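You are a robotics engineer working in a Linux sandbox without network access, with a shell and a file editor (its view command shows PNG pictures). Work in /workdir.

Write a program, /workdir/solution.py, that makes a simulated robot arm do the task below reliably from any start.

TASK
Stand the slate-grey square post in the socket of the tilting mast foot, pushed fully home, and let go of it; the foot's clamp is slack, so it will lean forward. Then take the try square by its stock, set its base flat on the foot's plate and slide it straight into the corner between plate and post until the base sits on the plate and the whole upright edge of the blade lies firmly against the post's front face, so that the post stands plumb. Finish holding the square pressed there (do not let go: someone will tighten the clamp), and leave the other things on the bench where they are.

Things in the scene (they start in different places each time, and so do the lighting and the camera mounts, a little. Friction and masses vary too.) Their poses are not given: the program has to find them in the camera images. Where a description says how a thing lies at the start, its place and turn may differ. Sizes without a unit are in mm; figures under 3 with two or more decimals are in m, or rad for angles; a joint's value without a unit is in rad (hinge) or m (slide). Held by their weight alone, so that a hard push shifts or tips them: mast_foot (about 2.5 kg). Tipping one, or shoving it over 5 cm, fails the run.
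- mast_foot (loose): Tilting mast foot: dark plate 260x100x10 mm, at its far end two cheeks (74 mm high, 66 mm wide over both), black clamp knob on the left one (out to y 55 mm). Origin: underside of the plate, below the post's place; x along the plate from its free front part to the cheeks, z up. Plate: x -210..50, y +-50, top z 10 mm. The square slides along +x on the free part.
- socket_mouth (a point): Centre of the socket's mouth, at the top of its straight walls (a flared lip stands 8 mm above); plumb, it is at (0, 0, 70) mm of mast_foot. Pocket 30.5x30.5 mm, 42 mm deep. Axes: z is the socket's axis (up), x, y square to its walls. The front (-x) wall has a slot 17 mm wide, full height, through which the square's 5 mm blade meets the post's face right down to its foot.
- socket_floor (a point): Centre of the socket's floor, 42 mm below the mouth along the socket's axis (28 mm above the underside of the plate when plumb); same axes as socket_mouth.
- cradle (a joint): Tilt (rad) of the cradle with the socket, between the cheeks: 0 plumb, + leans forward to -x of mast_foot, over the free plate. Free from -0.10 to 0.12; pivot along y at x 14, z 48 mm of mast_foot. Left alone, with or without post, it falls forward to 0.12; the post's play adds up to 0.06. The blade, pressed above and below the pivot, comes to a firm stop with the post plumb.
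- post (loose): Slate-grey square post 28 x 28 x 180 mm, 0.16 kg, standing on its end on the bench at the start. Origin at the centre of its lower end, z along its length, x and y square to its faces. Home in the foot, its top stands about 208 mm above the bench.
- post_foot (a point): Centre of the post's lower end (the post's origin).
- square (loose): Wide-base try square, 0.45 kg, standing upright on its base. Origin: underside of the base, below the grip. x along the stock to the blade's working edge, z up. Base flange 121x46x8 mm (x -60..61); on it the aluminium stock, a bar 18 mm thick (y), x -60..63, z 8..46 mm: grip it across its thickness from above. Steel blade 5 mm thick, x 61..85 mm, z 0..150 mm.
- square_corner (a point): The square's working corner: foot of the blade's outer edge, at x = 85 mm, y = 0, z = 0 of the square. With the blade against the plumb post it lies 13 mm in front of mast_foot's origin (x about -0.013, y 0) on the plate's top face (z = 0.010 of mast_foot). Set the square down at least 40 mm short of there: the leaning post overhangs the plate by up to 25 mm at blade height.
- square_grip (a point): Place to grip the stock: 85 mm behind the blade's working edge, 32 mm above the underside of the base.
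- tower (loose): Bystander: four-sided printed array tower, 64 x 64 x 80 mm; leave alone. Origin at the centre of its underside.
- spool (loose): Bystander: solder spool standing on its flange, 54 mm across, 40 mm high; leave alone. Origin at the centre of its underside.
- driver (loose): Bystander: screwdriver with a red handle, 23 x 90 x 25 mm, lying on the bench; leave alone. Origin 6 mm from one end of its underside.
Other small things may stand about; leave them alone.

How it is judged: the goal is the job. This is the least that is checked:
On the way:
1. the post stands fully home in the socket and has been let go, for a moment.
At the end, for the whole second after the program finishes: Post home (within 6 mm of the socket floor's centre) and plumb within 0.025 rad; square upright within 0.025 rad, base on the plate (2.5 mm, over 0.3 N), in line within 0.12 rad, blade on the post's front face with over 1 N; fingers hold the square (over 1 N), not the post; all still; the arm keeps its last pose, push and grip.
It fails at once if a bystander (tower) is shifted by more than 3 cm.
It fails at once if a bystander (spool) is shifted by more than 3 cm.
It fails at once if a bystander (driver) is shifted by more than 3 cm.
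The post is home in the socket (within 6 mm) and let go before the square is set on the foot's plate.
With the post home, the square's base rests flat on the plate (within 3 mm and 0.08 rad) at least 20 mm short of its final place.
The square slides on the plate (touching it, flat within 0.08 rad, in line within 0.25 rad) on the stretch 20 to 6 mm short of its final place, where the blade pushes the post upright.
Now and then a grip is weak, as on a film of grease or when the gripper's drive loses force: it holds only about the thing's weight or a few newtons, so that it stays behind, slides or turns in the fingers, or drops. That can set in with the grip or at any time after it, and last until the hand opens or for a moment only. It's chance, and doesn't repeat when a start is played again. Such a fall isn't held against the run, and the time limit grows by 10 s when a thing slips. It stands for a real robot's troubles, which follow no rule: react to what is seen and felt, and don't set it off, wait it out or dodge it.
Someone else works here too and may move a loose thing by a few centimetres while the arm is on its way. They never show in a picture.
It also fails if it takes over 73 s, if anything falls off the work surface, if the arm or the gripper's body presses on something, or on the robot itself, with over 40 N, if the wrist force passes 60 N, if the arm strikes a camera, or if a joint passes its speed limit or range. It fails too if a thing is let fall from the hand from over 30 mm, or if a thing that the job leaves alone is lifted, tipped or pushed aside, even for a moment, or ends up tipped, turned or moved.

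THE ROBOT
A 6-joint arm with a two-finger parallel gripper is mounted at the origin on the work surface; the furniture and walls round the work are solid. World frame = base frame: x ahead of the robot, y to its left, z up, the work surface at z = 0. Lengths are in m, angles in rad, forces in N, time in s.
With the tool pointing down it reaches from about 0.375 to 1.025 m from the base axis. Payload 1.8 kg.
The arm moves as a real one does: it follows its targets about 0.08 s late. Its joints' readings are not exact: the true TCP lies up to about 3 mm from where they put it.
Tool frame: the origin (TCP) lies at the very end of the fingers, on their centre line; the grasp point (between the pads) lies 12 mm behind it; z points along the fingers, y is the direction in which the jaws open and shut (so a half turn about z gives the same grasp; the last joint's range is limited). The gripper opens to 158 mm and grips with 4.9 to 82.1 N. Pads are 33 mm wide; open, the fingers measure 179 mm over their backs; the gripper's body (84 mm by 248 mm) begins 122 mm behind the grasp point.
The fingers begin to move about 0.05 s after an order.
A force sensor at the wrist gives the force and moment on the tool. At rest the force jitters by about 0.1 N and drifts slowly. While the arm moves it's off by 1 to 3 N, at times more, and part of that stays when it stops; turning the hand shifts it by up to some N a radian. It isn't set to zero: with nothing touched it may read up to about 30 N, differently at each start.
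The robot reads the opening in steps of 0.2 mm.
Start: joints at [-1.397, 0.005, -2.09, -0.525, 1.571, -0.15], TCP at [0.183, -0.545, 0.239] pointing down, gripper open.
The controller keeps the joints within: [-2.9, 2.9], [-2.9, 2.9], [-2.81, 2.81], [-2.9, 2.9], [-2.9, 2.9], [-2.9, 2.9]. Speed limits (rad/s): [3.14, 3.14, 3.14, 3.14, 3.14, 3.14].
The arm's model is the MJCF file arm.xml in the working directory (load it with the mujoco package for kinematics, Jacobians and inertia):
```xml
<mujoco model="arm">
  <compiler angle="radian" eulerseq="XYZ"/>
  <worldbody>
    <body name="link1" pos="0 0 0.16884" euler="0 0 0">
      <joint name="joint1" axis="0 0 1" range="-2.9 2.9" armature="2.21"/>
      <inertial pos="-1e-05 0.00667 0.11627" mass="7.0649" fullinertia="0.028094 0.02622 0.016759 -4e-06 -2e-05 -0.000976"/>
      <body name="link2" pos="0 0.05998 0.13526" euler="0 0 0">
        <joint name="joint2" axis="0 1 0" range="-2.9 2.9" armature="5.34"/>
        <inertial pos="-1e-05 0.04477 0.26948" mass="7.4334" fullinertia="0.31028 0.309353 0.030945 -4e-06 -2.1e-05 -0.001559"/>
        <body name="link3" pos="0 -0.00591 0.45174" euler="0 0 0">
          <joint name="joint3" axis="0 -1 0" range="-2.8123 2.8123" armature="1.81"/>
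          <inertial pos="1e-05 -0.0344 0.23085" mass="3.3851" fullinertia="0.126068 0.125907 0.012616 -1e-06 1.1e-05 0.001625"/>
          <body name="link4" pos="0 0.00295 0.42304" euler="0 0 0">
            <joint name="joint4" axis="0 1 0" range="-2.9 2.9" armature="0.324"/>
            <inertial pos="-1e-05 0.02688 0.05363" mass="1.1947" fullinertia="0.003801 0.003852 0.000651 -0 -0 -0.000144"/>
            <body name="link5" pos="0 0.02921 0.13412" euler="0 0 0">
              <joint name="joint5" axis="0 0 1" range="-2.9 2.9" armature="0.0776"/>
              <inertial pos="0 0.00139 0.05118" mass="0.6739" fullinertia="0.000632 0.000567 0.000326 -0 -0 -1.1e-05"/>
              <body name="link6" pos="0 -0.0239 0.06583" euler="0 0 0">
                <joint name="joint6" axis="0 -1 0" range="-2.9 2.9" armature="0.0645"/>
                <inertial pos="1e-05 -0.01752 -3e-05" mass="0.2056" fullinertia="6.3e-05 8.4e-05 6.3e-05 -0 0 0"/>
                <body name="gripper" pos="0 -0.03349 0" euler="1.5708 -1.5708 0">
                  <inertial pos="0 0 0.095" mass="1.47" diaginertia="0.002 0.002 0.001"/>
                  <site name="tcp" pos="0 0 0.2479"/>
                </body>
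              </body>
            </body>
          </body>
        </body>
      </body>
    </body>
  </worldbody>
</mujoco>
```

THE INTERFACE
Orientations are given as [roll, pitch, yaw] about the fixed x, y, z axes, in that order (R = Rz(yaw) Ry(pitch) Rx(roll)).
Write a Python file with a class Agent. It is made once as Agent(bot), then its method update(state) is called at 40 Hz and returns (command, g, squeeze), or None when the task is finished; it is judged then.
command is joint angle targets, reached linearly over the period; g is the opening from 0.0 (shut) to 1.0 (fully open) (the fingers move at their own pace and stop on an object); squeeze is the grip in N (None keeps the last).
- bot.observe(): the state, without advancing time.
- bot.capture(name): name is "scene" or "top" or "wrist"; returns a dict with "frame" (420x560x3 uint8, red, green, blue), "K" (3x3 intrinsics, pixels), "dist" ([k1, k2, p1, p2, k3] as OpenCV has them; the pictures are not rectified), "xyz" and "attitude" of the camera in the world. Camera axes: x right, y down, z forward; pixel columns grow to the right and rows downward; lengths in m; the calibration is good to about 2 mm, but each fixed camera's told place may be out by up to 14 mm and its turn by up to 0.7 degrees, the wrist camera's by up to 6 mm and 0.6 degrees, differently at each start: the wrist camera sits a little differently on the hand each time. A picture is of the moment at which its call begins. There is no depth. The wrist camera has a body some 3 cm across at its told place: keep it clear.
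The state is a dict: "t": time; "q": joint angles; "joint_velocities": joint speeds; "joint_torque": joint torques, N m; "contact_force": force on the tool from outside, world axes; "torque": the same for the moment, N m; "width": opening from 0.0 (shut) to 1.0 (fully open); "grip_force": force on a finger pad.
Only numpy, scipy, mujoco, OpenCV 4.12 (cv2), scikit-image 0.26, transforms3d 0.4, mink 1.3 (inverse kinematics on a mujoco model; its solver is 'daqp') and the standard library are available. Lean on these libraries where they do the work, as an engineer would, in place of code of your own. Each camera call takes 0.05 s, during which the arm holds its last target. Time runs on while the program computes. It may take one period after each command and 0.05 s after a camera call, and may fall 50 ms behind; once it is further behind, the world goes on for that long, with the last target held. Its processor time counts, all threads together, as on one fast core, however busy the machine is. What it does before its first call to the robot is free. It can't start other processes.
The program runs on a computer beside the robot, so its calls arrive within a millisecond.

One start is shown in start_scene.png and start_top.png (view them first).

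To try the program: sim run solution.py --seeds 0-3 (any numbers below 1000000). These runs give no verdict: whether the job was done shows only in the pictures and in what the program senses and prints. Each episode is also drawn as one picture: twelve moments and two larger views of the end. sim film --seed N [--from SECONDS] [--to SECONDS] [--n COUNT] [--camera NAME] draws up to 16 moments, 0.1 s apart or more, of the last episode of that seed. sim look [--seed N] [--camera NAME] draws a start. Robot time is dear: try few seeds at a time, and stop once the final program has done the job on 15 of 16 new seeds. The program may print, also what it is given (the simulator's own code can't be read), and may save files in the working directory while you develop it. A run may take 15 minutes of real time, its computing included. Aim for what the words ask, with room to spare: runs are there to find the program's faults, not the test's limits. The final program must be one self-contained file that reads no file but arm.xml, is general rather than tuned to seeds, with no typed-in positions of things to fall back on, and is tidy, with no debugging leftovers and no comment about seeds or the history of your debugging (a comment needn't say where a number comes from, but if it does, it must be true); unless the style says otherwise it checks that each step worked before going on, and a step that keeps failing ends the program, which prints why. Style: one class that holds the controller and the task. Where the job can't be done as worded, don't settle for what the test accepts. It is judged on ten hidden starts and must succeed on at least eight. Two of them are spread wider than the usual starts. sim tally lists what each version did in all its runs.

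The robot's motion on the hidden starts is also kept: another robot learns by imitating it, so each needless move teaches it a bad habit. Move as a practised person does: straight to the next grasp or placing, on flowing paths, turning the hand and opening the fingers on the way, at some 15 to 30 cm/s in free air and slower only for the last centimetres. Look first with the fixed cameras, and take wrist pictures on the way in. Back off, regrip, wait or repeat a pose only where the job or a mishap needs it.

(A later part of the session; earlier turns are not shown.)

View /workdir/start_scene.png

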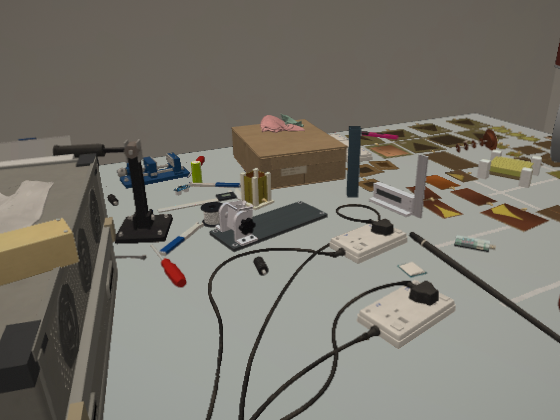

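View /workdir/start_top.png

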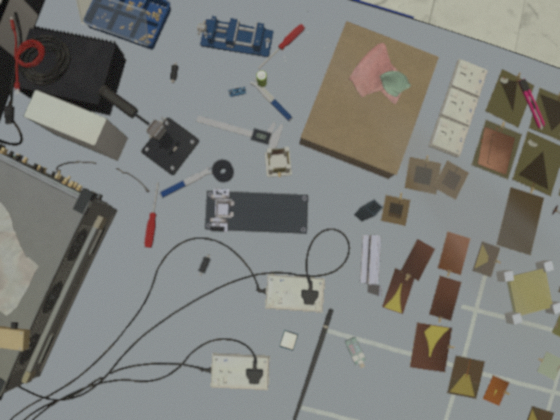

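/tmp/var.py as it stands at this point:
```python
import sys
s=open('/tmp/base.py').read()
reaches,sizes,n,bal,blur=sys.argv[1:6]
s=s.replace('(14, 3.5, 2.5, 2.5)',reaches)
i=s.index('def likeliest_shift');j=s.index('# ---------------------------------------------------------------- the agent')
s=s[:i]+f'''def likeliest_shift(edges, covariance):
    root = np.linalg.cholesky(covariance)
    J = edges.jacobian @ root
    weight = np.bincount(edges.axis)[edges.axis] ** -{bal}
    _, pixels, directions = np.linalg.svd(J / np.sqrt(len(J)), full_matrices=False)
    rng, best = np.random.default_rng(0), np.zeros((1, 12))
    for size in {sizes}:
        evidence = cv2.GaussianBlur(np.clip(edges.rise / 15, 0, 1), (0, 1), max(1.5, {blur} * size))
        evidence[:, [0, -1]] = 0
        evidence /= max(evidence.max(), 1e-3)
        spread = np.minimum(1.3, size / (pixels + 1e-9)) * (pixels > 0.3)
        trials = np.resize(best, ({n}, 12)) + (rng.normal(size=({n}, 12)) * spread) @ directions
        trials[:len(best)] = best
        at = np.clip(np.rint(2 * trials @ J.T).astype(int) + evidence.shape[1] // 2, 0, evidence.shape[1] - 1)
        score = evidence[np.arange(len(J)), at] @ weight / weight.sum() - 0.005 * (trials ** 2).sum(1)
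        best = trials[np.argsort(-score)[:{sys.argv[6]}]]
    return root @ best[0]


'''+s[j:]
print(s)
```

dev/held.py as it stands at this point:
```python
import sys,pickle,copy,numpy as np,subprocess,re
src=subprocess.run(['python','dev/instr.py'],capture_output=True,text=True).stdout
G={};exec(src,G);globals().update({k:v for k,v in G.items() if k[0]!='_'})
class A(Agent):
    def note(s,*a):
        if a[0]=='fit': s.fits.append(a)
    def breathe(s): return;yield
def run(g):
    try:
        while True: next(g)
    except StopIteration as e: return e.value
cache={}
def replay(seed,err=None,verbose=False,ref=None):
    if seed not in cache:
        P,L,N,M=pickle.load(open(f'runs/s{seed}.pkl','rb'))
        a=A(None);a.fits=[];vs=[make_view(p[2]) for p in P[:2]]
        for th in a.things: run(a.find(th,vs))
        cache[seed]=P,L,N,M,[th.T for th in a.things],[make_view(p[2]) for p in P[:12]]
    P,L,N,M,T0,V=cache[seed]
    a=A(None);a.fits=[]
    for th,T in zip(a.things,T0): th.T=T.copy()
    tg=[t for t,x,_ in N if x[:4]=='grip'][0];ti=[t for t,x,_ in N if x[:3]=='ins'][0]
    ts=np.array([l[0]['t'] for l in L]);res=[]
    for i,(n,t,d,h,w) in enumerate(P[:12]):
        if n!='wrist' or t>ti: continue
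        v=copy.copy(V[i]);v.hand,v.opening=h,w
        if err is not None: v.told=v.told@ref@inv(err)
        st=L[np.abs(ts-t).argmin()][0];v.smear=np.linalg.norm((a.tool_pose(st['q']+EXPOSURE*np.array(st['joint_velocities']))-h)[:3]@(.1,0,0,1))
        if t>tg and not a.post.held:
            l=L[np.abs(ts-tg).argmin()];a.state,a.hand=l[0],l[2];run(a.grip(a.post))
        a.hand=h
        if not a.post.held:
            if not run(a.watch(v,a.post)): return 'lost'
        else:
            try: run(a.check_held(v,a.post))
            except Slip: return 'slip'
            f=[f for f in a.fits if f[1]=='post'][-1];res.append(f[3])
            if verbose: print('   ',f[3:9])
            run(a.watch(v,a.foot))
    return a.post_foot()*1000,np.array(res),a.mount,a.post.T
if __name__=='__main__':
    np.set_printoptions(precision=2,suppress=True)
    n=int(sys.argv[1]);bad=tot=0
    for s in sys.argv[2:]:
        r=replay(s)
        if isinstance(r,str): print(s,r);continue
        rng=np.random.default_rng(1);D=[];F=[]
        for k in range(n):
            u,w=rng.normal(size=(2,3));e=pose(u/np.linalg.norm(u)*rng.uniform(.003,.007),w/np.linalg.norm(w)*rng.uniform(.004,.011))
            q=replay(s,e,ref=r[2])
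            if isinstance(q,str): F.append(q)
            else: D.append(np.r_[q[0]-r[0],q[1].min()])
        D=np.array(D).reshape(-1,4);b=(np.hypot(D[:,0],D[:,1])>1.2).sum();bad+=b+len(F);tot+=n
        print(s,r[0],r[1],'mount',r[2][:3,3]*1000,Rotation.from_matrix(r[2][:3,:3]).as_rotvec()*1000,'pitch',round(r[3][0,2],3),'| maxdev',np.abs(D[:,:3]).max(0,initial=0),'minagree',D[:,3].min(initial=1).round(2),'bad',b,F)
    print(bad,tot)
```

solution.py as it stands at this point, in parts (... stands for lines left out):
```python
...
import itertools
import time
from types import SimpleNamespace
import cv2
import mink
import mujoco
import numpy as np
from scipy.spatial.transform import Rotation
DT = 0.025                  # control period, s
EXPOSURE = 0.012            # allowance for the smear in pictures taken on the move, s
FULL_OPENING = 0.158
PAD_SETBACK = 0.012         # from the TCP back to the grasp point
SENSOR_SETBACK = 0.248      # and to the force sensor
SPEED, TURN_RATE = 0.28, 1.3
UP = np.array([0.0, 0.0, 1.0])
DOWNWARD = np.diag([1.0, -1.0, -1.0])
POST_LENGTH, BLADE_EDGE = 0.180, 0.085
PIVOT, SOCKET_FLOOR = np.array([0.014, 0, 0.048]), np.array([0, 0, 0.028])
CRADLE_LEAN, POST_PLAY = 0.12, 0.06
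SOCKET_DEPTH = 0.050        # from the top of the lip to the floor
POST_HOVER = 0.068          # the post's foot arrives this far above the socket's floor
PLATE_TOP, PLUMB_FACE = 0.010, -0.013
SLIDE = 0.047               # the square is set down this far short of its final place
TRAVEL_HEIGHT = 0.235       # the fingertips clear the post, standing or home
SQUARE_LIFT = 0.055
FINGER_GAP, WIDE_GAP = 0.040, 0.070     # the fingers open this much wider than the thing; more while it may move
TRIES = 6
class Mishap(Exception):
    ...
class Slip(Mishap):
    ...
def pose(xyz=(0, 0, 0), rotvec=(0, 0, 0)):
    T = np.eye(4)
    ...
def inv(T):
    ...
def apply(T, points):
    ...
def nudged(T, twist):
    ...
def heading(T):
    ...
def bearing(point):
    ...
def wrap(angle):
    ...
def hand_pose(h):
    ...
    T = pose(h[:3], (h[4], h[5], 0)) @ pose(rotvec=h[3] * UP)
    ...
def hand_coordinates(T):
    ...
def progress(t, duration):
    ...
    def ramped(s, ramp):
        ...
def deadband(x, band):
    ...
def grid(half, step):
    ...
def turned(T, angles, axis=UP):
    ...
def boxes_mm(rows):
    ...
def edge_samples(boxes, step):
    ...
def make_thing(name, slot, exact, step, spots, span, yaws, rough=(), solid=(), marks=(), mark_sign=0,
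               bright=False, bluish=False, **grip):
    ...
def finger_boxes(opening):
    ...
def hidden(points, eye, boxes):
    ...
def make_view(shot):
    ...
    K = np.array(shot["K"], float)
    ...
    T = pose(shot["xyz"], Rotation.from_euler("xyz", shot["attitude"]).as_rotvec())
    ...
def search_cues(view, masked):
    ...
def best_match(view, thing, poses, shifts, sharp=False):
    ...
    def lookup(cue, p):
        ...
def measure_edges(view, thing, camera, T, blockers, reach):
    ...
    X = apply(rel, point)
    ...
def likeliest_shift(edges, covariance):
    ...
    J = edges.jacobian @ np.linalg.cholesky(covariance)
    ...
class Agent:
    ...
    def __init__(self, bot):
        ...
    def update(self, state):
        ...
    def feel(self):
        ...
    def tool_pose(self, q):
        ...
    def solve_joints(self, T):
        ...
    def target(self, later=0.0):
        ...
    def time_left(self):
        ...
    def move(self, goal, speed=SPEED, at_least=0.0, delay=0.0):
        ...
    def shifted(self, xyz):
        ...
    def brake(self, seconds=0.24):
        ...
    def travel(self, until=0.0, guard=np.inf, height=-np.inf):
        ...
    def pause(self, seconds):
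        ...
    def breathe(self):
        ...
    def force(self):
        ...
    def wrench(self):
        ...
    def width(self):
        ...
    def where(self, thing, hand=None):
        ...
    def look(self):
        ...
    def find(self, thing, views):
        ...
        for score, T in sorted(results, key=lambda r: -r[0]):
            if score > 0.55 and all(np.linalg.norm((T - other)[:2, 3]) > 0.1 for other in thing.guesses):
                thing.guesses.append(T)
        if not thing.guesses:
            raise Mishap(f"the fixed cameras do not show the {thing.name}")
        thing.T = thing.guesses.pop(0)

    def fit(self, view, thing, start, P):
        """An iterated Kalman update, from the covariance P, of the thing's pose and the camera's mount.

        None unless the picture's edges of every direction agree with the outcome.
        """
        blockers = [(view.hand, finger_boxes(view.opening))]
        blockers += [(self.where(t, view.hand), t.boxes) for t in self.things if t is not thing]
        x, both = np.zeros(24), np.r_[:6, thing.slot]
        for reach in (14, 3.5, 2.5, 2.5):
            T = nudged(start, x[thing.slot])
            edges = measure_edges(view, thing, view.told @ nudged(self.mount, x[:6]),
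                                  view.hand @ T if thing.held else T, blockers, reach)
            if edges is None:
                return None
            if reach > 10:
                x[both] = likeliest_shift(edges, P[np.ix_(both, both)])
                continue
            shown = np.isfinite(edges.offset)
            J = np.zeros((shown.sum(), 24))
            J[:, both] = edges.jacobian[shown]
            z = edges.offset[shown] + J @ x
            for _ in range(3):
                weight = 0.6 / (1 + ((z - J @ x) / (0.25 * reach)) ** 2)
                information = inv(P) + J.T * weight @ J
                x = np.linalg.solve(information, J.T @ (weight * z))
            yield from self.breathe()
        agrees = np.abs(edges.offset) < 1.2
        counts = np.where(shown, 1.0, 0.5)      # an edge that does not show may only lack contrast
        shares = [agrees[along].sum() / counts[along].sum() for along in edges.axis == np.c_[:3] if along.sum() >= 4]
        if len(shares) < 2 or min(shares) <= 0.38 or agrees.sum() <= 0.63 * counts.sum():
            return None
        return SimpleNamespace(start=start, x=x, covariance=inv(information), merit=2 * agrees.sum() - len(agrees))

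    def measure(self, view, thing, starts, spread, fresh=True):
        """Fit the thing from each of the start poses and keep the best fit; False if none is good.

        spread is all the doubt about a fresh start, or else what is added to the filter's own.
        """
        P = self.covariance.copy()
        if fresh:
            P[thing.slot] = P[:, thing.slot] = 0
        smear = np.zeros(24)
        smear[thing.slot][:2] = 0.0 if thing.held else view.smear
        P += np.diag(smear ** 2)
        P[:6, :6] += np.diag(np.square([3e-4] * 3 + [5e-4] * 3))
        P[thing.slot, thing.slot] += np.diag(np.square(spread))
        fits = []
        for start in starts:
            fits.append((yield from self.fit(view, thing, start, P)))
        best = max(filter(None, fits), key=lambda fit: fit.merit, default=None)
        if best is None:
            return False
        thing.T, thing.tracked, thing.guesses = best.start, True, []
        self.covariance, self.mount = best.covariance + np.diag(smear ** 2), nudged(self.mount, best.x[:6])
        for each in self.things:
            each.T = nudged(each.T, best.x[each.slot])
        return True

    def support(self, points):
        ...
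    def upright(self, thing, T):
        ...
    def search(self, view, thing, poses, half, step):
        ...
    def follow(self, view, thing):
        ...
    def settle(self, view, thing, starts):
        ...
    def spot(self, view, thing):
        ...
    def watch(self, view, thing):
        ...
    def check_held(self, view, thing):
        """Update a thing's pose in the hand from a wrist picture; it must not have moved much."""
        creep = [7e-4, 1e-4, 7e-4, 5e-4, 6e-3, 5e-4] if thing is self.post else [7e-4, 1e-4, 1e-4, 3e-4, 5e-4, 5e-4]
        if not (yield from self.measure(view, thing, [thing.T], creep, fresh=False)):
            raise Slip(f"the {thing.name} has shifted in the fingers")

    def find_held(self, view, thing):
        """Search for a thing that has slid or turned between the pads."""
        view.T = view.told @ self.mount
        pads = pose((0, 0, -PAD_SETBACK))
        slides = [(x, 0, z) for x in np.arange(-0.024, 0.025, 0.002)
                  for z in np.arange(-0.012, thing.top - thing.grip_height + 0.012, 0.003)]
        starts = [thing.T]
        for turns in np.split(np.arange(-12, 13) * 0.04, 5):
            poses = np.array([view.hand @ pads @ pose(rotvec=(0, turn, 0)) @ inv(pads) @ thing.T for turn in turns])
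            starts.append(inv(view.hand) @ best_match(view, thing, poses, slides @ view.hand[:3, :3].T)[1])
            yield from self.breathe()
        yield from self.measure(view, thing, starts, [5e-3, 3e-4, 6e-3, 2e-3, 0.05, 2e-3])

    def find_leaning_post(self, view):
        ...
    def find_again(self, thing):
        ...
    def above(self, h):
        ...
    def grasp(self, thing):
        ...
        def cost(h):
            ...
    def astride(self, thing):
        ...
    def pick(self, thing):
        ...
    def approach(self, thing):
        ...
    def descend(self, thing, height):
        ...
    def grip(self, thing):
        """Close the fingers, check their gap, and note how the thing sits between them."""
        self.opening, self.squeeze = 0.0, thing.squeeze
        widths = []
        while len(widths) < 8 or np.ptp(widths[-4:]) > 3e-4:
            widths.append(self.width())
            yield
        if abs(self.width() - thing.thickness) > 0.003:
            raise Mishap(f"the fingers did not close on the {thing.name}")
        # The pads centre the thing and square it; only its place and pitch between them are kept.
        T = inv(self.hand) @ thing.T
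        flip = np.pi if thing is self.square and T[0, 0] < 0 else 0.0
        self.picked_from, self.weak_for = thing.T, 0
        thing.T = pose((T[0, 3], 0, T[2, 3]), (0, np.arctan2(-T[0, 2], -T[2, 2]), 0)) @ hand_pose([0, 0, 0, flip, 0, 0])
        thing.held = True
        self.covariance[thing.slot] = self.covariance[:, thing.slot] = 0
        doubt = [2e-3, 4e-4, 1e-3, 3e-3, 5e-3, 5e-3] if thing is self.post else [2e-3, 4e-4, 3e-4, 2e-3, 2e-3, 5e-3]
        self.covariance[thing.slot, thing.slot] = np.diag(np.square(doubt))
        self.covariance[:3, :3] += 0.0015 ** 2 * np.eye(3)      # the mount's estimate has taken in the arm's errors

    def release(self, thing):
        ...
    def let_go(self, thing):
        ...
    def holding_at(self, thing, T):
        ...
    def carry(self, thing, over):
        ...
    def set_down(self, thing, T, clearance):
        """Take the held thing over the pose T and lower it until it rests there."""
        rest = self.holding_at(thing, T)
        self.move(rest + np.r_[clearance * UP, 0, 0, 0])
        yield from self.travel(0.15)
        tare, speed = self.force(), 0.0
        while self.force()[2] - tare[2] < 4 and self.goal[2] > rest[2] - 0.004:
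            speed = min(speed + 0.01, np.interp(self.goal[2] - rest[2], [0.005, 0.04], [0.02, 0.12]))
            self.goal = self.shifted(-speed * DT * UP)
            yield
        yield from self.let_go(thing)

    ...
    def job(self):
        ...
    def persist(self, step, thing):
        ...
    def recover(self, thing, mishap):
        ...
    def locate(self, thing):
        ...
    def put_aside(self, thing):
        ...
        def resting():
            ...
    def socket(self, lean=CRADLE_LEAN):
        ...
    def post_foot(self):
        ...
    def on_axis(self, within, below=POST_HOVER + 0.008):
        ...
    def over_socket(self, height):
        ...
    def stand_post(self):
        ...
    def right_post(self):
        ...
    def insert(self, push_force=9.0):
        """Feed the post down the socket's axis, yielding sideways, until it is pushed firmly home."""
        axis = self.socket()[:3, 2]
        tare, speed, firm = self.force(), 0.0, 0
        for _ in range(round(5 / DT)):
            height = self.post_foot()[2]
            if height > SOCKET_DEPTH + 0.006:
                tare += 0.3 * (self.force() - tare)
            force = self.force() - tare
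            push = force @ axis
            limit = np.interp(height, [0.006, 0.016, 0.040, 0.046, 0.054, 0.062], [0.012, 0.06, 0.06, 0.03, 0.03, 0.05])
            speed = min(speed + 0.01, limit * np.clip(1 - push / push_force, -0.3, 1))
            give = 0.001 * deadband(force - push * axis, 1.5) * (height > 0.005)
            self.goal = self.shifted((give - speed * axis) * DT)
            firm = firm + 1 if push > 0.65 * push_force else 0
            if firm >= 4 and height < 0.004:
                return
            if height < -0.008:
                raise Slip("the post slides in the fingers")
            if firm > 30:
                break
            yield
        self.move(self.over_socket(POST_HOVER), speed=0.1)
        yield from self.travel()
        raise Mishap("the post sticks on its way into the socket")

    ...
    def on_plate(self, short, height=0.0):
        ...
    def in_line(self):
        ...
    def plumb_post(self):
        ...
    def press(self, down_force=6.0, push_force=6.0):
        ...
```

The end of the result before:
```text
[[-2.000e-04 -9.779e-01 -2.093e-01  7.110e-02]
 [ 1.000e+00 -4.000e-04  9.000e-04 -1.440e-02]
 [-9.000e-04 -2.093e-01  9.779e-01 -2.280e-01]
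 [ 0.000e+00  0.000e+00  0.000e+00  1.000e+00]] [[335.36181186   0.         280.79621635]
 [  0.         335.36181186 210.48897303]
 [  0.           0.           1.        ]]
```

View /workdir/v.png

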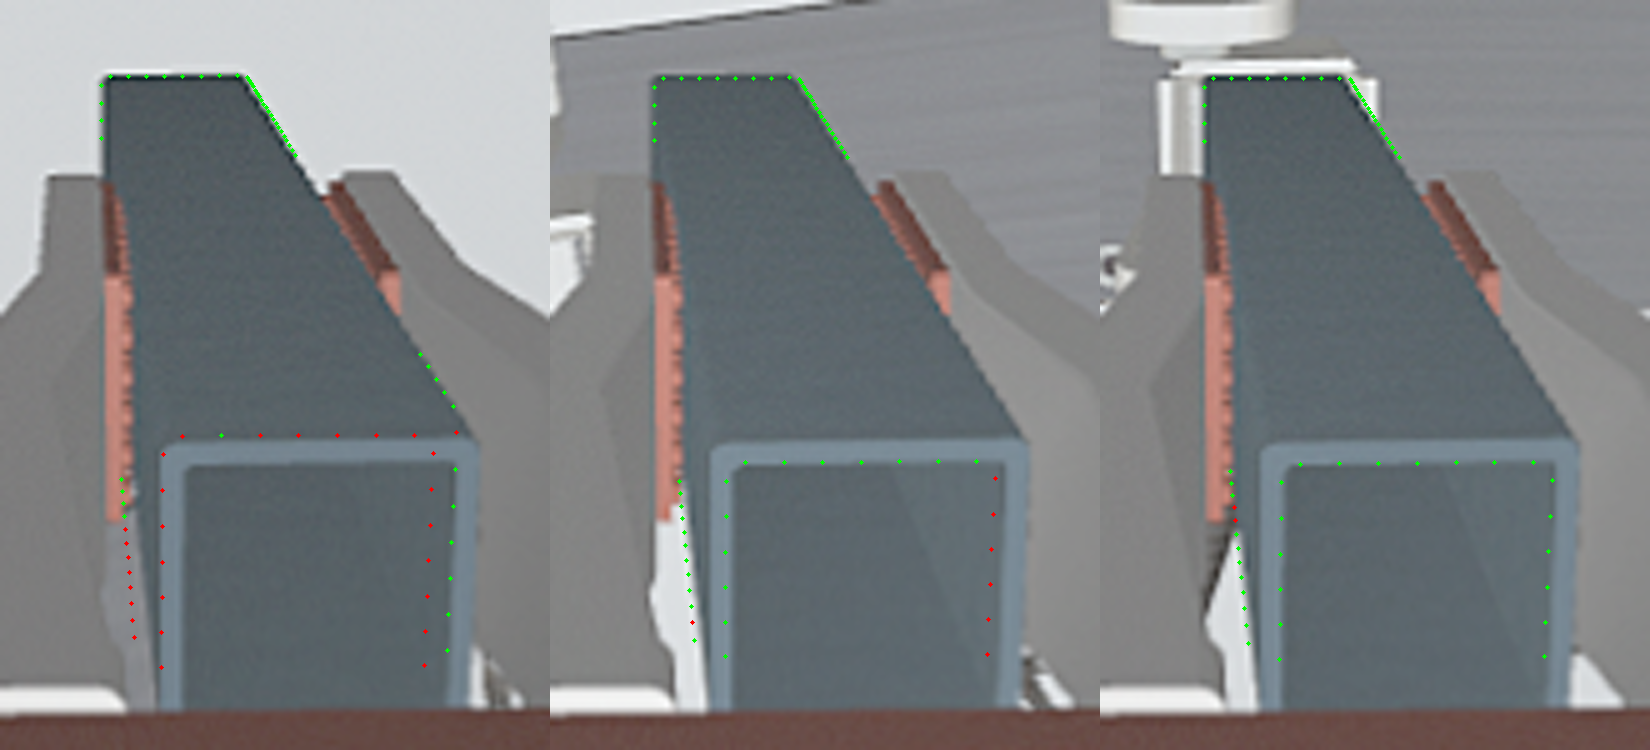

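```bash
cd /workdir && export OMP_NUM_THREADS=1 OPENBLAS_NUM_THREADS=1
cat >> /tmp/var.py <<'P'
P
sed -i 's/^print(s)$//' /tmp/var.py; cat >> /tmp/var.py <<'P'
s=s.replace('def fit(self, view, thing, start, P):','def fit(self, view, thing, start, sideways, P):')
s=s.replace('''np.r_[:6, thing.slot]
''','''np.r_[:6, thing.slot]
        x[0] = sideways
''')
s=s.replace('x[both] = likeliest_shift(edges, P[np.ix_(both, both)])',f'''Q = P[np.ix_(both, both)].copy()
                if thing.held and {sys.argv[8]}: Q -= np.outer(Q[0], Q[0]) / (Q[0, 0] + 0.0015 ** 2)
                x[both] += likeliest_shift(edges, Q)''')
s=s.replace('''        for start in starts:
            fits.append((yield from self.fit(view, thing, start, P)))''',f'''        sideways = {sys.argv[7]} if thing.held and P[0, 0] > 0.0022 ** 2 else (0.0,)
        for start, offset in itertools.product(starts, sideways):
            fits.append((yield from self.fit(view, thing, start, offset, P)))''')
print(s)
P
try(){ k=$1; shift; mkdir -p /tmp/x$k; rm -rf /tmp/x$k/*; ln -s /workdir/{dev,runs,arm.xml} /tmp/x$k/; python /tmp/var.py "$@" > /tmp/x$k/solution.py; (cd /tmp/x$k; python dev/held.py 24 6 10 15 25 27 105 > out 2>&1) & }
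S='np.arange(-2,3)*0.003'
try 0 '(14,3.5,2.5,2.5)' '(8,3,1.2)' 600 0 0 1 $S False
try 1 '(14,3.5,2.5,2.5)' '(8,3,1.2)' 600 0.5 0 1 $S True
try 2 '(14,5,3.5,2.5)' '(8,3,1.2)' 600 0.5 0 1 $S True
try 3 '(14,5,3.5,2.5)' '(8,3,1.2)' 600 0.5 0 10 $S False
try 4 '(14,5,3.5,2.5)' '(8,4,2,1)' 600 0.5 0 10 $S True
try 5 '(14,5,3.5,2.5)' '(8,3,1.2)' 600 0 0 1 $S False
wait; for i in 0 1 2 3 4 5; do echo == $i; sed 's/\] \[\(.*\)mount/ \1/; s/ \[[^]]*\] pitch/ pitch/' /tmp/x$i/out; done
```

```text
== 0
6 [ -4.94 -13.37  69.21 0.99 1.   0.98]  [-1.67  0.44  2.52] pitch 0.001 | maxdev [0.15 0.39 0.99] minagree 0.89 bad 0 []
10 [-6.   -8.64 69.   0.95 0.99 1.  ]  [ 2.96  1.55 -4.12] pitch 0.006 | maxdev [0.37 0.4  0.6 ] minagree 0.33 bad 0 []
15 [-8.91  6.18 66.18 0.93 0.95 0.95]  [ 4.54 -0.77 -3.06] pitch -0.007 | maxdev [1.05 0.69 6.45] minagree 0.22 bad 0 []
25 [-5.23  1.2  68.83 0.96 1.   0.98]  [ 3.24 -0.32 -1.49] pitch -0.002 | maxdev [0.14 0.29 1.03] minagree 0.26 bad 0 []
27 [-0.12 -3.04 68.23 0.69 0.92 0.94]  [-1.72 -0.45 -3.34] pitch -0.01 | maxdev [0.51 0.7  6.04] minagree 0.76 bad 0 []
105 [-1.1  -3.99 67.55 0.7  0.87 0.86]  [-5.22 -0.7  -0.97] pitch 0.018 | maxdev [2.29 3.9  1.44] minagree 0.66 bad 5 ['slip', 'slip']
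7 144
== 1
6 [ -4.93 -13.37  69.22 0.84 1.   0.98]  [-1.67  0.45  2.53] pitch 0.001 | maxdev [0.15 0.38 0.99] minagree 0.25 bad 0 []
10 [-6.   -8.64 69.01 0.95 0.99 1.  ]  [ 2.96  1.56 -4.11] pitch 0.006 | maxdev [0.37 0.39 0.59] minagree 0.2 bad 0 []
15 [-8.73  6.19 66.37 0.94 0.95 0.95]  [ 4.46 -0.77 -3.32] pitch -0.007 | maxdev [1.94 1.18 6.07] minagree 0.2 bad 4 []
25 [-5.24  1.2  68.86 0.93 1.   0.98]  [ 3.24 -0.33 -1.49] pitch -0.002 | maxdev [0.14 0.3  1.43] minagree 0.26 bad 0 []
27 [-0.13 -3.05 68.24 0.86 0.94 0.94]  [-1.71 -0.44 -3.34] pitch -0.01 | maxdev [0.62 0.83 6.2 ] minagree 0.17 bad 0 []
105 [ 0.27 -7.93 68.85 0.23 0.64 0.79]  [-3.21  1.   -0.16] pitch 0.003 | maxdev [1.98 4.74 2.41] minagree 0.2 bad 18 ['slip', 'slip', 'lost', 'slip']
26 144
== 2
6 [ -4.93 -13.36  69.22 0.98 1.   0.97]  [-1.67  0.44  2.53] pitch 0.001 | maxdev [0.15 0.39 0.98] minagree 0.21 bad 0 []
10 [-6.   -8.64 69.01 0.97 0.99 1.  ]  [ 2.95  1.55 -4.12] pitch 0.006 | maxdev [0.37 0.39 0.62] minagree 0.22 bad 0 []
15 [-8.93  5.98 67.3  0.95 0.96 0.96]  [ 4.57 -0.8  -2.72] pitch -0.004 | maxdev [1.68 0.98 5.61] minagree 0.2 bad 2 []
25 [-5.24  1.19 68.88 0.98 1.   0.98]  [ 3.24 -0.32 -1.47] pitch -0.002 | maxdev [0.14 0.29 0.99] minagree 0.26 bad 0 []
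27 [-0.11 -3.08 67.83 0.95 0.94 0.97]  [-1.74 -0.18 -3.61] pitch -0.011 | maxdev [0.22 0.71 1.02] minagree 0.19 bad 0 []
105 [ 0.45 -7.83 68.09 0.24 0.7  0.75]  [-3.31  1.   -0.41] pitch 0.001 | maxdev [2.07 4.48 1.81] minagree 0.21 bad 18 ['slip']
21 144
== 3
6 [ -4.92 -13.37  69.24 0.99 1.   0.98]  [-1.66  0.43  2.53] pitch 0.001 | maxdev [0.14 0.39 1.01] minagree 0.28 bad 0 []
10 [-6.01 -8.64 69.01 0.97 0.99 1.  ]  [ 2.96  1.55 -4.11] pitch 0.006 | maxdev [0.36 0.4  0.62] minagree 0.28 bad 0 []
15 [-8.93  5.96 67.29 0.94 0.95 0.96]  [ 4.55 -0.82 -2.71] pitch -0.005 | maxdev [1.63 0.92 5.7 ] minagree 0.2 bad 1 []
25 [-5.24  1.19 68.89 0.98 1.   0.98]  [ 3.24 -0.32 -1.47] pitch -0.002 | maxdev [0.13 0.27 0.98] minagree 0.25 bad 0 []
27 [-0.11 -3.08 67.84 0.93 0.94 0.97]  [-1.74 -0.17 -3.6 ] pitch -0.011 | maxdev [0.47 0.74 5.89] minagree 0.73 bad 0 []
105 [ 0.45 -7.82 68.07 0.78 0.73 0.74]  [-3.31  0.99 -0.39] pitch 0.001 | maxdev [2.21 4.51 1.82] minagree 0.69 bad 18 ['slip', 'slip']
21 144
== 4
6 [ -4.92 -13.37  69.24 0.98 1.   0.98]  [-1.67  0.43  2.53] pitch 0.001 | maxdev [0.14 0.39 1.02] minagree 0.25 bad 0 []
10 [-6.   -8.64 69.01 0.96 0.99 1.  ]  [ 2.95  1.54 -4.12] pitch 0.006 | maxdev [0.36 0.39 0.63] minagree 0.22 bad 0 []
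15 [-8.94  5.93 67.51 0.93 0.96 0.95]  [ 4.59 -0.78 -2.57] pitch -0.004 | maxdev [1.17 0.5  5.24] minagree 0.2 bad 0 []
25 [-5.24  1.18 68.91 0.99 1.   0.98]  [ 3.25 -0.31 -1.45] pitch -0.002 | maxdev [0.14 0.27 0.96] minagree 0.25 bad 0 []
27 [-0.11 -3.08 67.82 0.82 0.93 0.97]  [-1.75 -0.17 -3.61] pitch -0.011 | maxdev [0.23 0.71 1.04] minagree 0.17 bad 0 []
105 [-0.37 -5.27 66.78 0.2  0.88 0.85]  [-4.85 -0.07 -1.2 ] pitch 0.01 | maxdev [1.19 2.62 1.21] minagree 0.2 bad 14 ['slip']
15 144
== 5
6 [ -4.93 -13.37  69.24 0.98 1.   0.98]  [-1.67  0.43  2.53] pitch 0.001 | maxdev [0.15 0.39 0.99] minagree 0.97 bad 0 []
10 [-6.   -8.64 69.02 0.97 0.99 1.  ]  [ 2.96  1.54 -4.12] pitch 0.006 | maxdev [0.36 0.39 0.62] minagree 0.25 bad 0 []
15 [-8.93  5.95 67.44 0.94 0.96 0.95]  [ 4.58 -0.78 -2.6 ] pitch -0.004 | maxdev [1.19 0.53 5.3 ] minagree 0.2 bad 1 []
25 [-5.24  1.18 68.92 0.98 1.   0.98]  [ 3.24 -0.31 -1.44] pitch -0.002 | maxdev [0.14 0.27 0.95] minagree 0.27 bad 0 []
27 [-0.1  -3.08 67.85 0.83 0.94 0.97]  [-1.74 -0.17 -3.59] pitch -0.011 | maxdev [0.22 0.7  0.98] minagree 0.72 bad 0 []
105 [-0.3  -5.45 66.58 0.77 0.88 0.85]  [-4.78  0.07 -1.28] pitch 0.009 | maxdev [1.19 2.55 2.01] minagree 0.56 bad 14 []
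15 144
```

```bash
cd /tmp/x5 && export OMP_NUM_THREADS=1; cat > t3.py <<'P'
import sys;sys.argv=['x'];exec(open('dev/held.py').read().split("if __name__")[0])
np.set_printoptions(precision=4,suppress=True,linewidth=200)
for seed in ('105','104','27','15','25','10'):
  r=replay(seed);P,L,N,M=cache[seed][:4]
  tg=[t for t,x,_ in N if x[:4]=='grip'][0]
  for i in [i for i,p in enumerate(P) if p[1]>tg][:3]:
    a=A(None);a.fits=[]
    for th,T in zip(a.things,cache[seed][4]): th.T=T.copy()
    a.post.T=r[3];a.post.held=True;a.mount=r[2]
    v=make_view(P[i][2]);v.hand,v.opening=P[i][3:];a.hand=v.hand
    Q=np.diag(np.r_[[1e-5]*12,.002,.002,.004,.02,.02,.02,[1e-5]*6]**2);best=None
    for k in range(3):
        f=run(a.fit(v,a.post,a.post.T,0,Q))
        if f: a.post.T=nudged(f.start,f.x[12:18])
    c=inv(a.post.T)@inv(v.hand)@v.told@a.mount
    told=inv(v.hand)@v.told
    p=told@inv(c)
    print(seed,i,round(a.fits[-1][3],2),'cam in post',c[:3,3]*1000,'post in hand by told cam',p[:3,3]*1000,Rotation.from_matrix(p[:3,:3]@DOWNWARD).as_rotvec()*1000, 'w',P[i][4])
P
python t3.py
```

```text
105 5 1.0 cam in post [ 71.6436  23.0686 317.2898] post in hand by told cam [-0.2255  3.1896 89.7168] [ 20.2349   0.0756 -12.902 ] w 0.02795623258170763
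105 6 1.0 cam in post [ 71.7702  22.3768 317.2036] post in hand by told cam [-0.1948  3.2691 89.6068] [ 19.2629   0.1712 -19.343 ] w 0.02795623258170763
105 7 0.97 cam in post [ 71.7802  23.1476 317.2934] post in hand by told cam [-0.1689  3.1666 89.7708] [ 20.5049   0.6903 -12.6742] w 0.02795623258170763
104 5 1.0 cam in post [ 73.4614   9.9706 316.1437] post in hand by told cam [-0.9194 -0.0429 88.3064] [-11.3902   4.0678 -10.2947] w 0.02795623258170763
104 6 1.0 cam in post [ 73.4695  10.0151 316.0632] post in hand by told cam [-0.8675 -0.1212 88.2458] [-11.0912   4.2739  -9.9996] w 0.02795623258170763
104 7 0.97 cam in post [ 73.5371   9.9416 316.2   ] post in hand by told cam [-0.9117 -0.001  88.3835] [-11.7462   4.3492  -9.7112] w 0.02795623258170763
27 5 0.99 cam in post [ 75.5086  14.8751 318.382 ] post in hand by told cam [ 0.2515  3.8912 91.2722] [ -0.9533  12.325  -42.106 ] w 0.02886292120597923
27 6 1.0 cam in post [ 75.4016  14.036  318.1056] post in hand by told cam [ 0.3182  3.9026 90.9501] [ -0.8914  11.6658 -54.0342] w 0.02886292120597923
27 7 1.0 cam in post [ 75.7004  13.3292 318.782 ] post in hand by told cam [ 0.0061  4.5744 91.5547] [ -4.2564  11.4014 -57.9245] w 0.02886292120597923
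15 5 1.0 cam in post [ 70.4854   4.9601 315.4313] post in hand by told cam [-2.6036 -3.9709 86.5779] [-15.4837 -10.4922  -7.7612] w 0.02795623258170763
15 6 1.0 cam in post [ 70.3423   4.9401 315.15  ] post in hand by told cam [-2.519  -4.0173 86.2817] [-15.5079 -10.6861  -7.3006] w 0.02795623258170763
15 7 1.0 cam in post [ 70.446    4.7955 315.3294] post in hand by told cam [-2.574  -3.9451 86.4646] [-15.6864 -10.5764  -9.5524] w 0.02795623258170763
25 5 1.0 cam in post [ 72.2732   6.9819 317.8224] post in hand by told cam [ 0.0548 -2.6837 89.9612] [-13.57     3.5981  -5.4964] w 0.02795623258170763
25 6 1.0 cam in post [ 71.9042   6.8167 317.1012] post in hand by told cam [ 0.3335 -2.7639 89.2174] [-13.6886   3.3042  -6.3073] w 0.02795623258170763
25 7 0.99 cam in post [ 72.2061   6.838  317.4008] post in hand by told cam [ 0.2714 -2.5858 89.5647] [-14.414    4.0825  -5.2046] w 0.02795623258170763
10 5 1.0 cam in post [ 66.948    9.8898 320.9286] post in hand by told cam [ 2.2987 -3.0231 92.4931] [-9.1547 -5.1571 21.7662] w 0.02795623258170763
10 6 1.0 cam in post [ 66.9372   9.8847 320.6929] post in hand by told cam [ 2.4241 -3.1369 92.2824] [-8.4028 -4.8771 19.806 ] w 0.02795623258170763
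10 7 1.0 cam in post [ 66.9876   9.6809 321.0567] post in hand by told cam [ 2.2121 -2.9292 92.6042] [-9.3531 -5.4143 18.2447] w 0.02795623258170763
```

```bash
cd /workdir && export OMP_NUM_THREADS=1 OPENBLAS_NUM_THREADS=1
sed -i 's/^print(s)$//' /tmp/var.py; cat >> /tmp/var.py <<'P'
s=s.replace('''[2e-3, 4e-4, 1e-3, 3e-3, 5e-3, 5e-3] if''',sys.argv[9]+' if')
s=s.replace('''        self.covariance[thing.slot, thing.slot] = np.diag(np.square(doubt))
''','''        about_pads = np.eye(6)
        about_pads[:3, 3:] = np.cross(np.eye(3), thing.grip_height * UP)
        self.covariance[thing.slot, thing.slot] = about_pads * np.square(doubt) @ about_pads.T
''')
s=s.replace('[7e-4, 1e-4, 7e-4, 5e-4, 6e-3, 5e-4]','[7e-4, 2e-4, 7e-4, 1.5e-3, 6e-3, 4e-3]')
print(s)
P
python -c "
import numpy as np
A=np.cross(np.eye(3),[0,0,.1]);w=np.array([1,2,3.]);print(A@w+np.cross(w,[0,0,.1]))"
sed -i 's/f=\[f for f in a.fits if f\[1\]==.post.\]\[-1\];res.append(f\[3\])/f=max([f for f in a.fits[k0:] if f[1]=="post"],key=lambda f:f[3]);res.append(f[3])/; s/^            try: run(a.check_held/            k0=len(a.fits)\n&/' dev/held.py
try(){ k=$1; shift; mkdir -p /tmp/x$k; rm -rf /tmp/x$k/*; ln -s /workdir/{dev,runs,arm.xml} /tmp/x$k/; python /tmp/var.py "$@" > /tmp/x$k/solution.py; (cd /tmp/x$k; python dev/held.py 24 6 10 15 25 27 105 > out 2>&1) & }
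S='np.arange(-2,3)*0.003';S3='(0,-.005,.005)'; D='[2e-3,4e-4,1.5e-3,0.012,7e-3,0.02]'
try 0 '(14,3.5,2.5,2.5)' '(8,3,1.2)' 600 0 0 1 '(0,)' False $D
try 1 '(14,5,3.5,2.5)' '(8,3,1.2)' 600 0 0 1 $S False $D
try 2 '(14,5,3.5,2.5)' '(8,3,1.2)' 600 0.5 0 1 $S3 False $D
try 3 '(24,5,3.5,2.5)' '(12,4,2,1)' 600 0.5 0 10 '(0,)' False $D
try 4 '(14,5,3.5,2.5)' '(8,4,2,1)' 600 0.5 0 10 $S3 False $D
try 5 '(24,5,3.5,2.5)' '(12,4,2,1)' 600 0.5 0 10 $S3 False $D
wait; for i in 0 1 2 3 4 5; do echo == $i; sed 's/\] \[\(.*\)mount/ \1/; s/ \[[^]]*\] pitch/ pitch/' /tmp/x$i/out; done
```

```text
[0. 0. 0.]
== 0
6 [ -4.97 -13.39  69.17 0.99 1.   0.98]  [-1.61  0.51  2.29] pitch 0.0 | maxdev [0.13 0.39 0.95] minagree 0.97 bad 0 []
10 [-5.65 -8.68 69.18 0.97 1.   1.  ]  [ 3.13  1.67 -3.89] pitch 0.007 | maxdev [0.23 0.74 0.52] minagree 0.97 bad 0 []
15 [-9.16  5.43 70.98 1. 1. 1.]  [ 4.87 -0.68  0.67] pitch 0.004 | maxdev [0.68 0.58 1.21] minagree 0.94 bad 0 ['slip']
25 [-5.02  1.19 69.21 1.   0.99 0.99]  [ 3.33 -0.61 -1.22] pitch -0.001 | maxdev [0.18 0.62 1.96] minagree 0.93 bad 0 ['slip']
27 [-0.02 -3.67 69.96 0.96 1.   1.  ]  [-1.79 -0.22 -2.74] pitch -0.01 | maxdev [0.46 0.56 2.4 ] minagree 0.8 bad 0 []
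105 [ 0.7  -7.64 67.04 1. 1. 1.]  [-4.6   0.82 -1.16] pitch 0.0 | maxdev [0.38 0.34 1.99] minagree 0.82 bad 0 ['lost', 'slip']
4 144
== 1
6 [ -4.97 -13.37  69.18 0.99 1.   0.98]  [-1.61  0.49  2.3 ] pitch 0.0 | maxdev [0.15 0.35 0.93] minagree 0.96 bad 0 []
10 [-5.64 -8.7  69.18 1. 1. 1.]  [ 3.13  1.73 -3.88] pitch 0.007 | maxdev [0.22 0.3  0.52] minagree 0.97 bad 0 []
15 [-9.02  5.36 71.42 1. 1. 1.]  [ 4.84 -0.55  0.3 ] pitch 0.005 | maxdev [0.76 0.62 1.5 ] minagree 0.95 bad 0 []
25 [-5.02  1.18 69.23 1.   1.   0.99]  [ 3.32 -0.62 -1.21] pitch -0.001 | maxdev [0.15 0.24 1.37] minagree 0.93 bad 0 []
27 [ 0.01 -3.68 69.75 0.98 1.   1.  ]  [-1.8  -0.07 -2.98] pitch -0.01 | maxdev [0.33 0.43 0.59] minagree 0.88 bad 0 []
105 [ 0.69 -7.62 67.04 1. 1. 1.]  [-4.6   0.87 -1.2 ] pitch -0.0 | maxdev [0.16 0.38 0.57] minagree 0.92 bad 0 []
0 144
== 2
6 [ -4.97 -13.37  69.19 0.99 1.   0.98]  [-1.61  0.49  2.29] pitch 0.0 | maxdev [0.15 0.35 0.93] minagree 0.96 bad 0 []
10 [-5.64 -8.69 69.2  1. 1. 1.]  [ 3.13  1.67 -3.89] pitch 0.007 | maxdev [0.22 0.3  0.54] minagree 0.97 bad 0 []
15 [-8.98  5.37 71.54 1. 1. 1.]  [ 4.84 -0.59  0.23] pitch 0.005 | maxdev [0.81 0.62 0.77] minagree 0.96 bad 0 []
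25 [-5.01  1.19 69.24 1.   1.   0.99]  [ 3.32 -0.62 -1.21] pitch -0.001 | maxdev [0.18 0.6  1.9 ] minagree 0.92 bad 0 []
27 [ 0.02 -3.69 69.84 0.99 1.   1.  ]  [-1.79 -0.09 -2.94] pitch -0.01 | maxdev [0.35 0.42 0.67] minagree 0.89 bad 0 []
105 [ 0.69 -7.62 67.03 1. 1. 1.]  [-4.6   0.86 -1.2 ] pitch 0.0 | maxdev [0.15 0.37 0.56] minagree 0.93 bad 0 []
0 144
== 3
6 [ -4.96 -13.38  69.22 0.99 1.   0.98]  [-1.61  0.49  2.31] pitch 0.0 | maxdev [0.14 0.36 0.96] minagree 0.96 bad 0 []
10 [-5.64 -8.7  69.18 0.98 1.   1.  ]  [ 3.12  1.73 -3.87] pitch 0.007 | maxdev [0.21 0.3  0.51] minagree 0.97 bad 0 []
15 [-9.06  5.36 71.31 1. 1. 1.]  [ 4.83 -0.64  0.35] pitch 0.005 | maxdev [0.46 0.67 1.58] minagree 0.95 bad 0 []
25 [-5.01  1.19 69.22 1.   1.   0.99]  [ 3.33 -0.62 -1.21] pitch -0.001 | maxdev [0.26 0.6  1.93] minagree 0.91 bad 0 []
27 [ 0.02 -3.67 69.74 0.97 1.   1.  ]  [-1.81 -0.09 -2.97] pitch -0.01 | maxdev [0.69 0.64 4.93] minagree 0.79 bad 0 []
105 [ 0.69 -7.62 67.04 1. 1. 1.]  [-4.61  0.87 -1.21] pitch -0.0 | maxdev [0.15 0.37 0.56] minagree 0.93 bad 0 []
0 144
== 4
6 [ -4.96 -13.38  69.21 0.99 1.   0.98]  [-1.61  0.49  2.3 ] pitch 0.0 | maxdev [0.14 0.36 0.96] minagree 0.96 bad 0 []
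10 [-5.64 -8.69 69.18 1. 1. 1.]  [ 3.13  1.73 -3.87] pitch 0.007 | maxdev [0.22 0.3  0.51] minagree 0.97 bad 0 []
15 [-9.05  5.36 71.37 1. 1. 1.]  [ 4.85 -0.63  0.32] pitch 0.005 | maxdev [0.52 0.59 2.55] minagree 0.94 bad 0 []
25 [-5.03  1.19 69.27 1.   1.   0.99]  [ 3.34 -0.62 -1.2 ] pitch -0.001 | maxdev [0.2  0.61 1.87] minagree 0.92 bad 0 []
27 [ 0.02 -3.67 69.74 0.97 1.   1.  ]  [-1.81 -0.09 -2.97] pitch -0.01 | maxdev [0.34 0.44 0.61] minagree 0.88 bad 0 []
105 [ 0.69 -7.61 67.03 1. 1. 1.]  [-4.61  0.87 -1.21] pitch -0.0 | maxdev [0.15 0.38 0.55] minagree 0.93 bad 0 []
0 144
== 5
6 [ -4.96 -13.38  69.21 0.99 1.   0.98]  [-1.61  0.49  2.3 ] pitch 0.0 | maxdev [0.13 0.36 0.96] minagree 0.96 bad 0 []
10 [-5.64 -8.69 69.18 1. 1. 1.]  [ 3.13  1.73 -3.87] pitch 0.007 | maxdev [0.21 0.3  0.51] minagree 0.97 bad 0 []
15 [-9.06  5.36 71.31 1. 1. 1.]  [ 4.83 -0.64  0.35] pitch 0.005 | maxdev [0.46 0.67 1.58] minagree 0.95 bad 0 []
25 [-5.01  1.19 69.22 1.   1.   0.99]  [ 3.33 -0.62 -1.21] pitch -0.001 | maxdev [0.15 0.25 1.36] minagree 0.94 bad 0 []
27 [ 0.02 -3.67 69.74 0.97 1.   1.  ]  [-1.81 -0.09 -2.97] pitch -0.01 | maxdev [0.34 0.44 0.67] minagree 0.88 bad 0 []
105 [ 0.69 -7.62 67.04 1. 1. 1.]  [-4.61  0.87 -1.21] pitch -0.0 | maxdev [0.15 0.37 0.56] minagree 0.93 bad 0 []
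0 144
```

```bash
cd /workdir && export OMP_NUM_THREADS=1 OPENBLAS_NUM_THREADS=1; cat > /tmp/e.py <<'P'
exec(open('dev/ed.py').read())
rep('def fit(self, view, thing, start, P):','def fit(self, view, thing, start, sideways, P):')
rep('''        None unless the picture's edges of every direction agree with the outcome.
''','''        It sets out from the thing's pose start, with the camera moved sideways. The result is None
        unless the picture's edges of every direction agree with the outcome.
''')
rep('''np.r_[:6, thing.slot]
        for reach in (14, 3.5, 2.5, 2.5):''','''np.r_[:6, thing.slot]
        x[0] = sideways
        for reach in (14, 5, 3.5, 2.5):''')
rep('x[both] = likeliest_shift','x[both] += likeliest_shift')
rep('''        for start in starts:
            fits.append((yield from self.fit(view, thing, start, P)))''','''        # A held thing is so near the camera that doubt about the mount is worth many pixels.
        offsets = (0.0, -0.005, 0.005) if thing.held and P[0, 0] > 0.0022 ** 2 else (0.0,)
        for start, sideways in itertools.product(starts, offsets):
            fits.append((yield from self.fit(view, thing, start, sideways, P)))''')
rep('''        # The pads centre the thing and square it; only its place and pitch between them are kept.
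''','''        # The pads centre the thing and nearly square it; only its place and pitch between them are kept.
''')
rep('''[2e-3, 4e-4, 1e-3, 3e-3, 5e-3, 5e-3] if thing is self.post else [2e-3, 4e-4, 3e-4, 2e-3, 2e-3, 5e-3]
        self.covariance[thing.slot, thing.slot] = np.diag(np.square(doubt))
''','''[2e-3, 4e-4, 1.5e-3, 0.012, 7e-3, 0.02] if thing is self.post else [2e-3, 4e-4, 3e-4, 2e-3, 2e-3, 5e-3]
        about_pads = np.eye(6)
        about_pads[:3, 3:] = np.cross(np.eye(3), thing.grip_height * UP)
        self.covariance[thing.slot, thing.slot] = about_pads @ np.diag(np.square(doubt)) @ about_pads.T
''')
rep('[7e-4, 1e-4, 7e-4, 5e-4, 6e-3, 5e-4]','[7e-4, 2e-4, 7e-4, 1.5e-3, 6e-3, 4e-3]')
rep('[5e-3, 3e-4, 6e-3, 2e-3, 0.05, 2e-3]','[5e-3, 1e-3, 6e-3, 0.01, 0.05, 0.015]')
rep('''        tare, speed = self.force(), 0.0
        while self.force()[2] - tare[2] < 4 and self.goal[2] > rest[2] - 0.004:
''','''        # Unless it feels the thing land, the hand goes on down as far as if the thing had not slid at all.
        lowest = min(rest[2], T[2, 3] + thing.grip_height - PAD_SETBACK) - 0.004
        tare, speed = self.force(), 0.0
        while self.goal[2] > lowest and self.force()[2] - tare[2] < (4 if self.goal[2] < rest[2] + 0.02 else 10):
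''')
rep('tare, speed, firm = self.force(), 0.0, 0\n','tare, speed, firm, steered = self.force(), 0.0, 0, np.zeros(3)\n')
rep('''            self.goal = self.shifted((give - speed * axis) * DT)
''','''            self.goal = self.shifted((give - speed * axis) * DT)
            if not firm:
                steered += give
''')
rep('''        self.move(self.over_socket(POST_HOVER), speed=0.1)
''','''        # Caught on the rim: the next try aims a little further the way the lip has steered the post.
        self.post.T = pose(-0.0015 * steered @ self.hand[:3, :3] / (np.linalg.norm(steered) + 1e-6)) @ self.post.T
        self.move(self.over_socket(POST_HOVER), speed=0.1)
''')
save()
P
python /tmp/e.py; awk 'length>120{print FILENAME":"FNR": "length}' solution.py
sed -i 's/run(a.fit(v,a.post,a.post.T,0,Q))/&/' dev/held.py
for g in "1 2 3 4" "5 6 7 8" "9 10 11 12" "14 15 16 18" "20 21 22 24" "25 26 27 104 105"; do python dev/held.py 16 $g > "/tmp/o_$g" 2>&1 & done; wait; cat /tmp/o_* | sed 's/\] \[\(.*\)mount/ \1/; s/ \[[^]]*\] pitch/ pitch/'; cat dev/inj.py
```

```text
1 [-1.28  2.19 68.05 0.99 1.   0.99]  [ 4.3   0.06 -0.97] pitch -0.002 | maxdev [0.17 0.58 0.62] minagree 0.99 bad 0 []
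2 [ 1.75 -1.48 69.54 1.   1.   0.93]  [ 0.21  0.62 -2.43] pitch -0.003 | maxdev [0.25 0.22 0.55] minagree 0.93 bad 0 []
3 [-8.76 -7.94 69.3  0.96 1.   0.96]  [0.12 1.26 0.62] pitch -0.0 | maxdev [0.87 1.25 0.46] minagree 0.94 bad 2 []
4 [-4.62  2.46 68.78 0.99 0.99 0.97]  [ 0.2   1.3  -5.47] pitch 0.002 | maxdev [0.64 0.44 0.24] minagree 0.92 bad 0 []
2 64
14 [ 0.55 -3.54 71.78 1.   0.77 0.78 0.77]  [0.02 1.04 1.2 ] pitch 0.01 | maxdev [0.75 0.68 2.11] minagree 0.73 bad 0 []
15 [-9.    5.36 71.42 1. 1. 1.]  [ 4.83 -0.53  0.31] pitch 0.005 | maxdev [0.75 0.54 1.64] minagree 0.96 bad 0 []
16 [-10.5   10.45  66.71 1. 1. 1.]  [ 1.37 -3.56  0.48] pitch -0.002 | maxdev [0.54 0.31 0.35] minagree 0.99 bad 0 []
18 [-2.38 -3.8  68.41 0.99 1.   1.  ]  [-0.39 -0.21  1.79] pitch -0.001 | maxdev [0.15 0.34 0.64] minagree 0.97 bad 0 []
0 64
20 [-15.84   0.21  65.01 1.   0.99 0.99]  [-0.68 -0.13  0.32] pitch -0.003 | maxdev [0.18 0.3  0.75] minagree 0.95 bad 0 []
21 [-2.81 -7.07 68.15 0.99 1.   0.97]  [ 0.98 -0.03 -0.09] pitch 0.001 | maxdev [0.26 0.29 1.07] minagree 0.93 bad 0 []
22 [-7.84  3.25 68.74 1.   1.   0.96]  [-0.65 -0.86 -3.06] pitch -0.001 | maxdev [0.25 0.3  0.39] minagree 0.95 bad 0 []
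24 [-6.29  4.55 66.11 0.97 0.97 0.96]  [ 4.21 -0.21 -3.56] pitch -0.006 | maxdev [0.34 0.36 0.88] minagree 0.87 bad 0 []
0 64
25 [-5.01  1.18 69.22 1.   1.   0.99]  [ 3.32 -0.61 -1.21] pitch -0.001 | maxdev [0.18 0.6  1.89] minagree 0.92 bad 0 []
26 [ 0.73  3.3  66.96 1. 1. 1.]  [ 0.71 -0.12 -0.55] pitch 0.002 | maxdev [0.42 0.35 0.38] minagree 0.97 bad 0 []
27 [ 0.02 -3.68 69.77 0.99 1.   1.  ]  [-1.8  -0.07 -2.97] pitch -0.01 | maxdev [0.34 0.42 0.62] minagree 0.89 bad 0 []
104 [-4.33  0.85 68.43 1.   1.   0.97]  [ 2.59 -0.6  -0.09] pitch -0.003 | maxdev [0.23 0.17 0.57] minagree 0.97 bad 0 []
105 [ 0.69 -7.62 67.04 1. 1. 1.]  [-4.6   0.86 -1.21] pitch 0.0 | maxdev [0.14 0.3  0.56] minagree 0.92 bad 0 []
0 80
5 [-5.68 -4.47 68.77 0.96 0.98 0.99]  [-1.08  0.63 -3.62] pitch -0.005 | maxdev [0.28 0.21 0.46] minagree 0.87 bad 0 []
6 [ -4.97 -13.37  69.18 0.99 1.   0.98]  [-1.61  0.49  2.3 ] pitch 0.0 | maxdev [0.15 0.35 0.92] minagree 0.96 bad 0 []
7 slip
8 [-11.98  -9.86  70.48 0.99 0.98 0.99]  [ 2.87  0.34 -1.35] pitch -0.0 | maxdev [0.25 0.36 0.48] minagree 0.96 bad 0 []
0 48
9 [-8.21  1.99 64.04 1.   0.99 1.  ]  [-2.12 -1.36 -0.69] pitch 0.001 | maxdev [0.25 0.27 0.31] minagree 0.98 bad 0 []
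10 [-5.64 -8.69 69.19 0.99 1.   1.  ]  [ 3.13  1.73 -3.88] pitch 0.007 | maxdev [0.23 0.27 0.4 ] minagree 0.97 bad 0 []
11 [-6.77  5.43 67.93 0.93 0.94 0.94]  [-0.84  0.37 -3.83] pitch 0.002 | maxdev [0.69 0.93 6.61] minagree 0.91 bad 0 []
12 [-4.12 -0.95 68.16 1.   1.   0.95]  [0.76 0.08 1.94] pitch -0.001 | maxdev [0.61 0.34 1.15] minagree 0.89 bad 0 []
0 64
_R=Agent
class Agent(_R):
    _t0=None;_done=False;_mode=None
    def update(s,st):
        r=super().update(st)
        if r is None: return r
        if s._mode is None and s.post.T is not None:
            s._mode=MODES[int(s.post.T[0,3]*1e5)%len(MODES)];print('MODE',s._mode)
        if s._mode is None or s._done: return r
        who,delay,kind=s._mode;t=getattr(s,who)
        if t.held and s._t0 is None: s._t0=st['t']
        if s._t0 and st['t']>s._t0+delay:
            if kind=='weak':
                if not t.held: s._done=True;return r
                return r[0],r[1],4.9
            if st['t']>s._t0+delay+.15: s._done=True
            return r[0],(t.thickness+.002)/.158,r[2]
        return r
```

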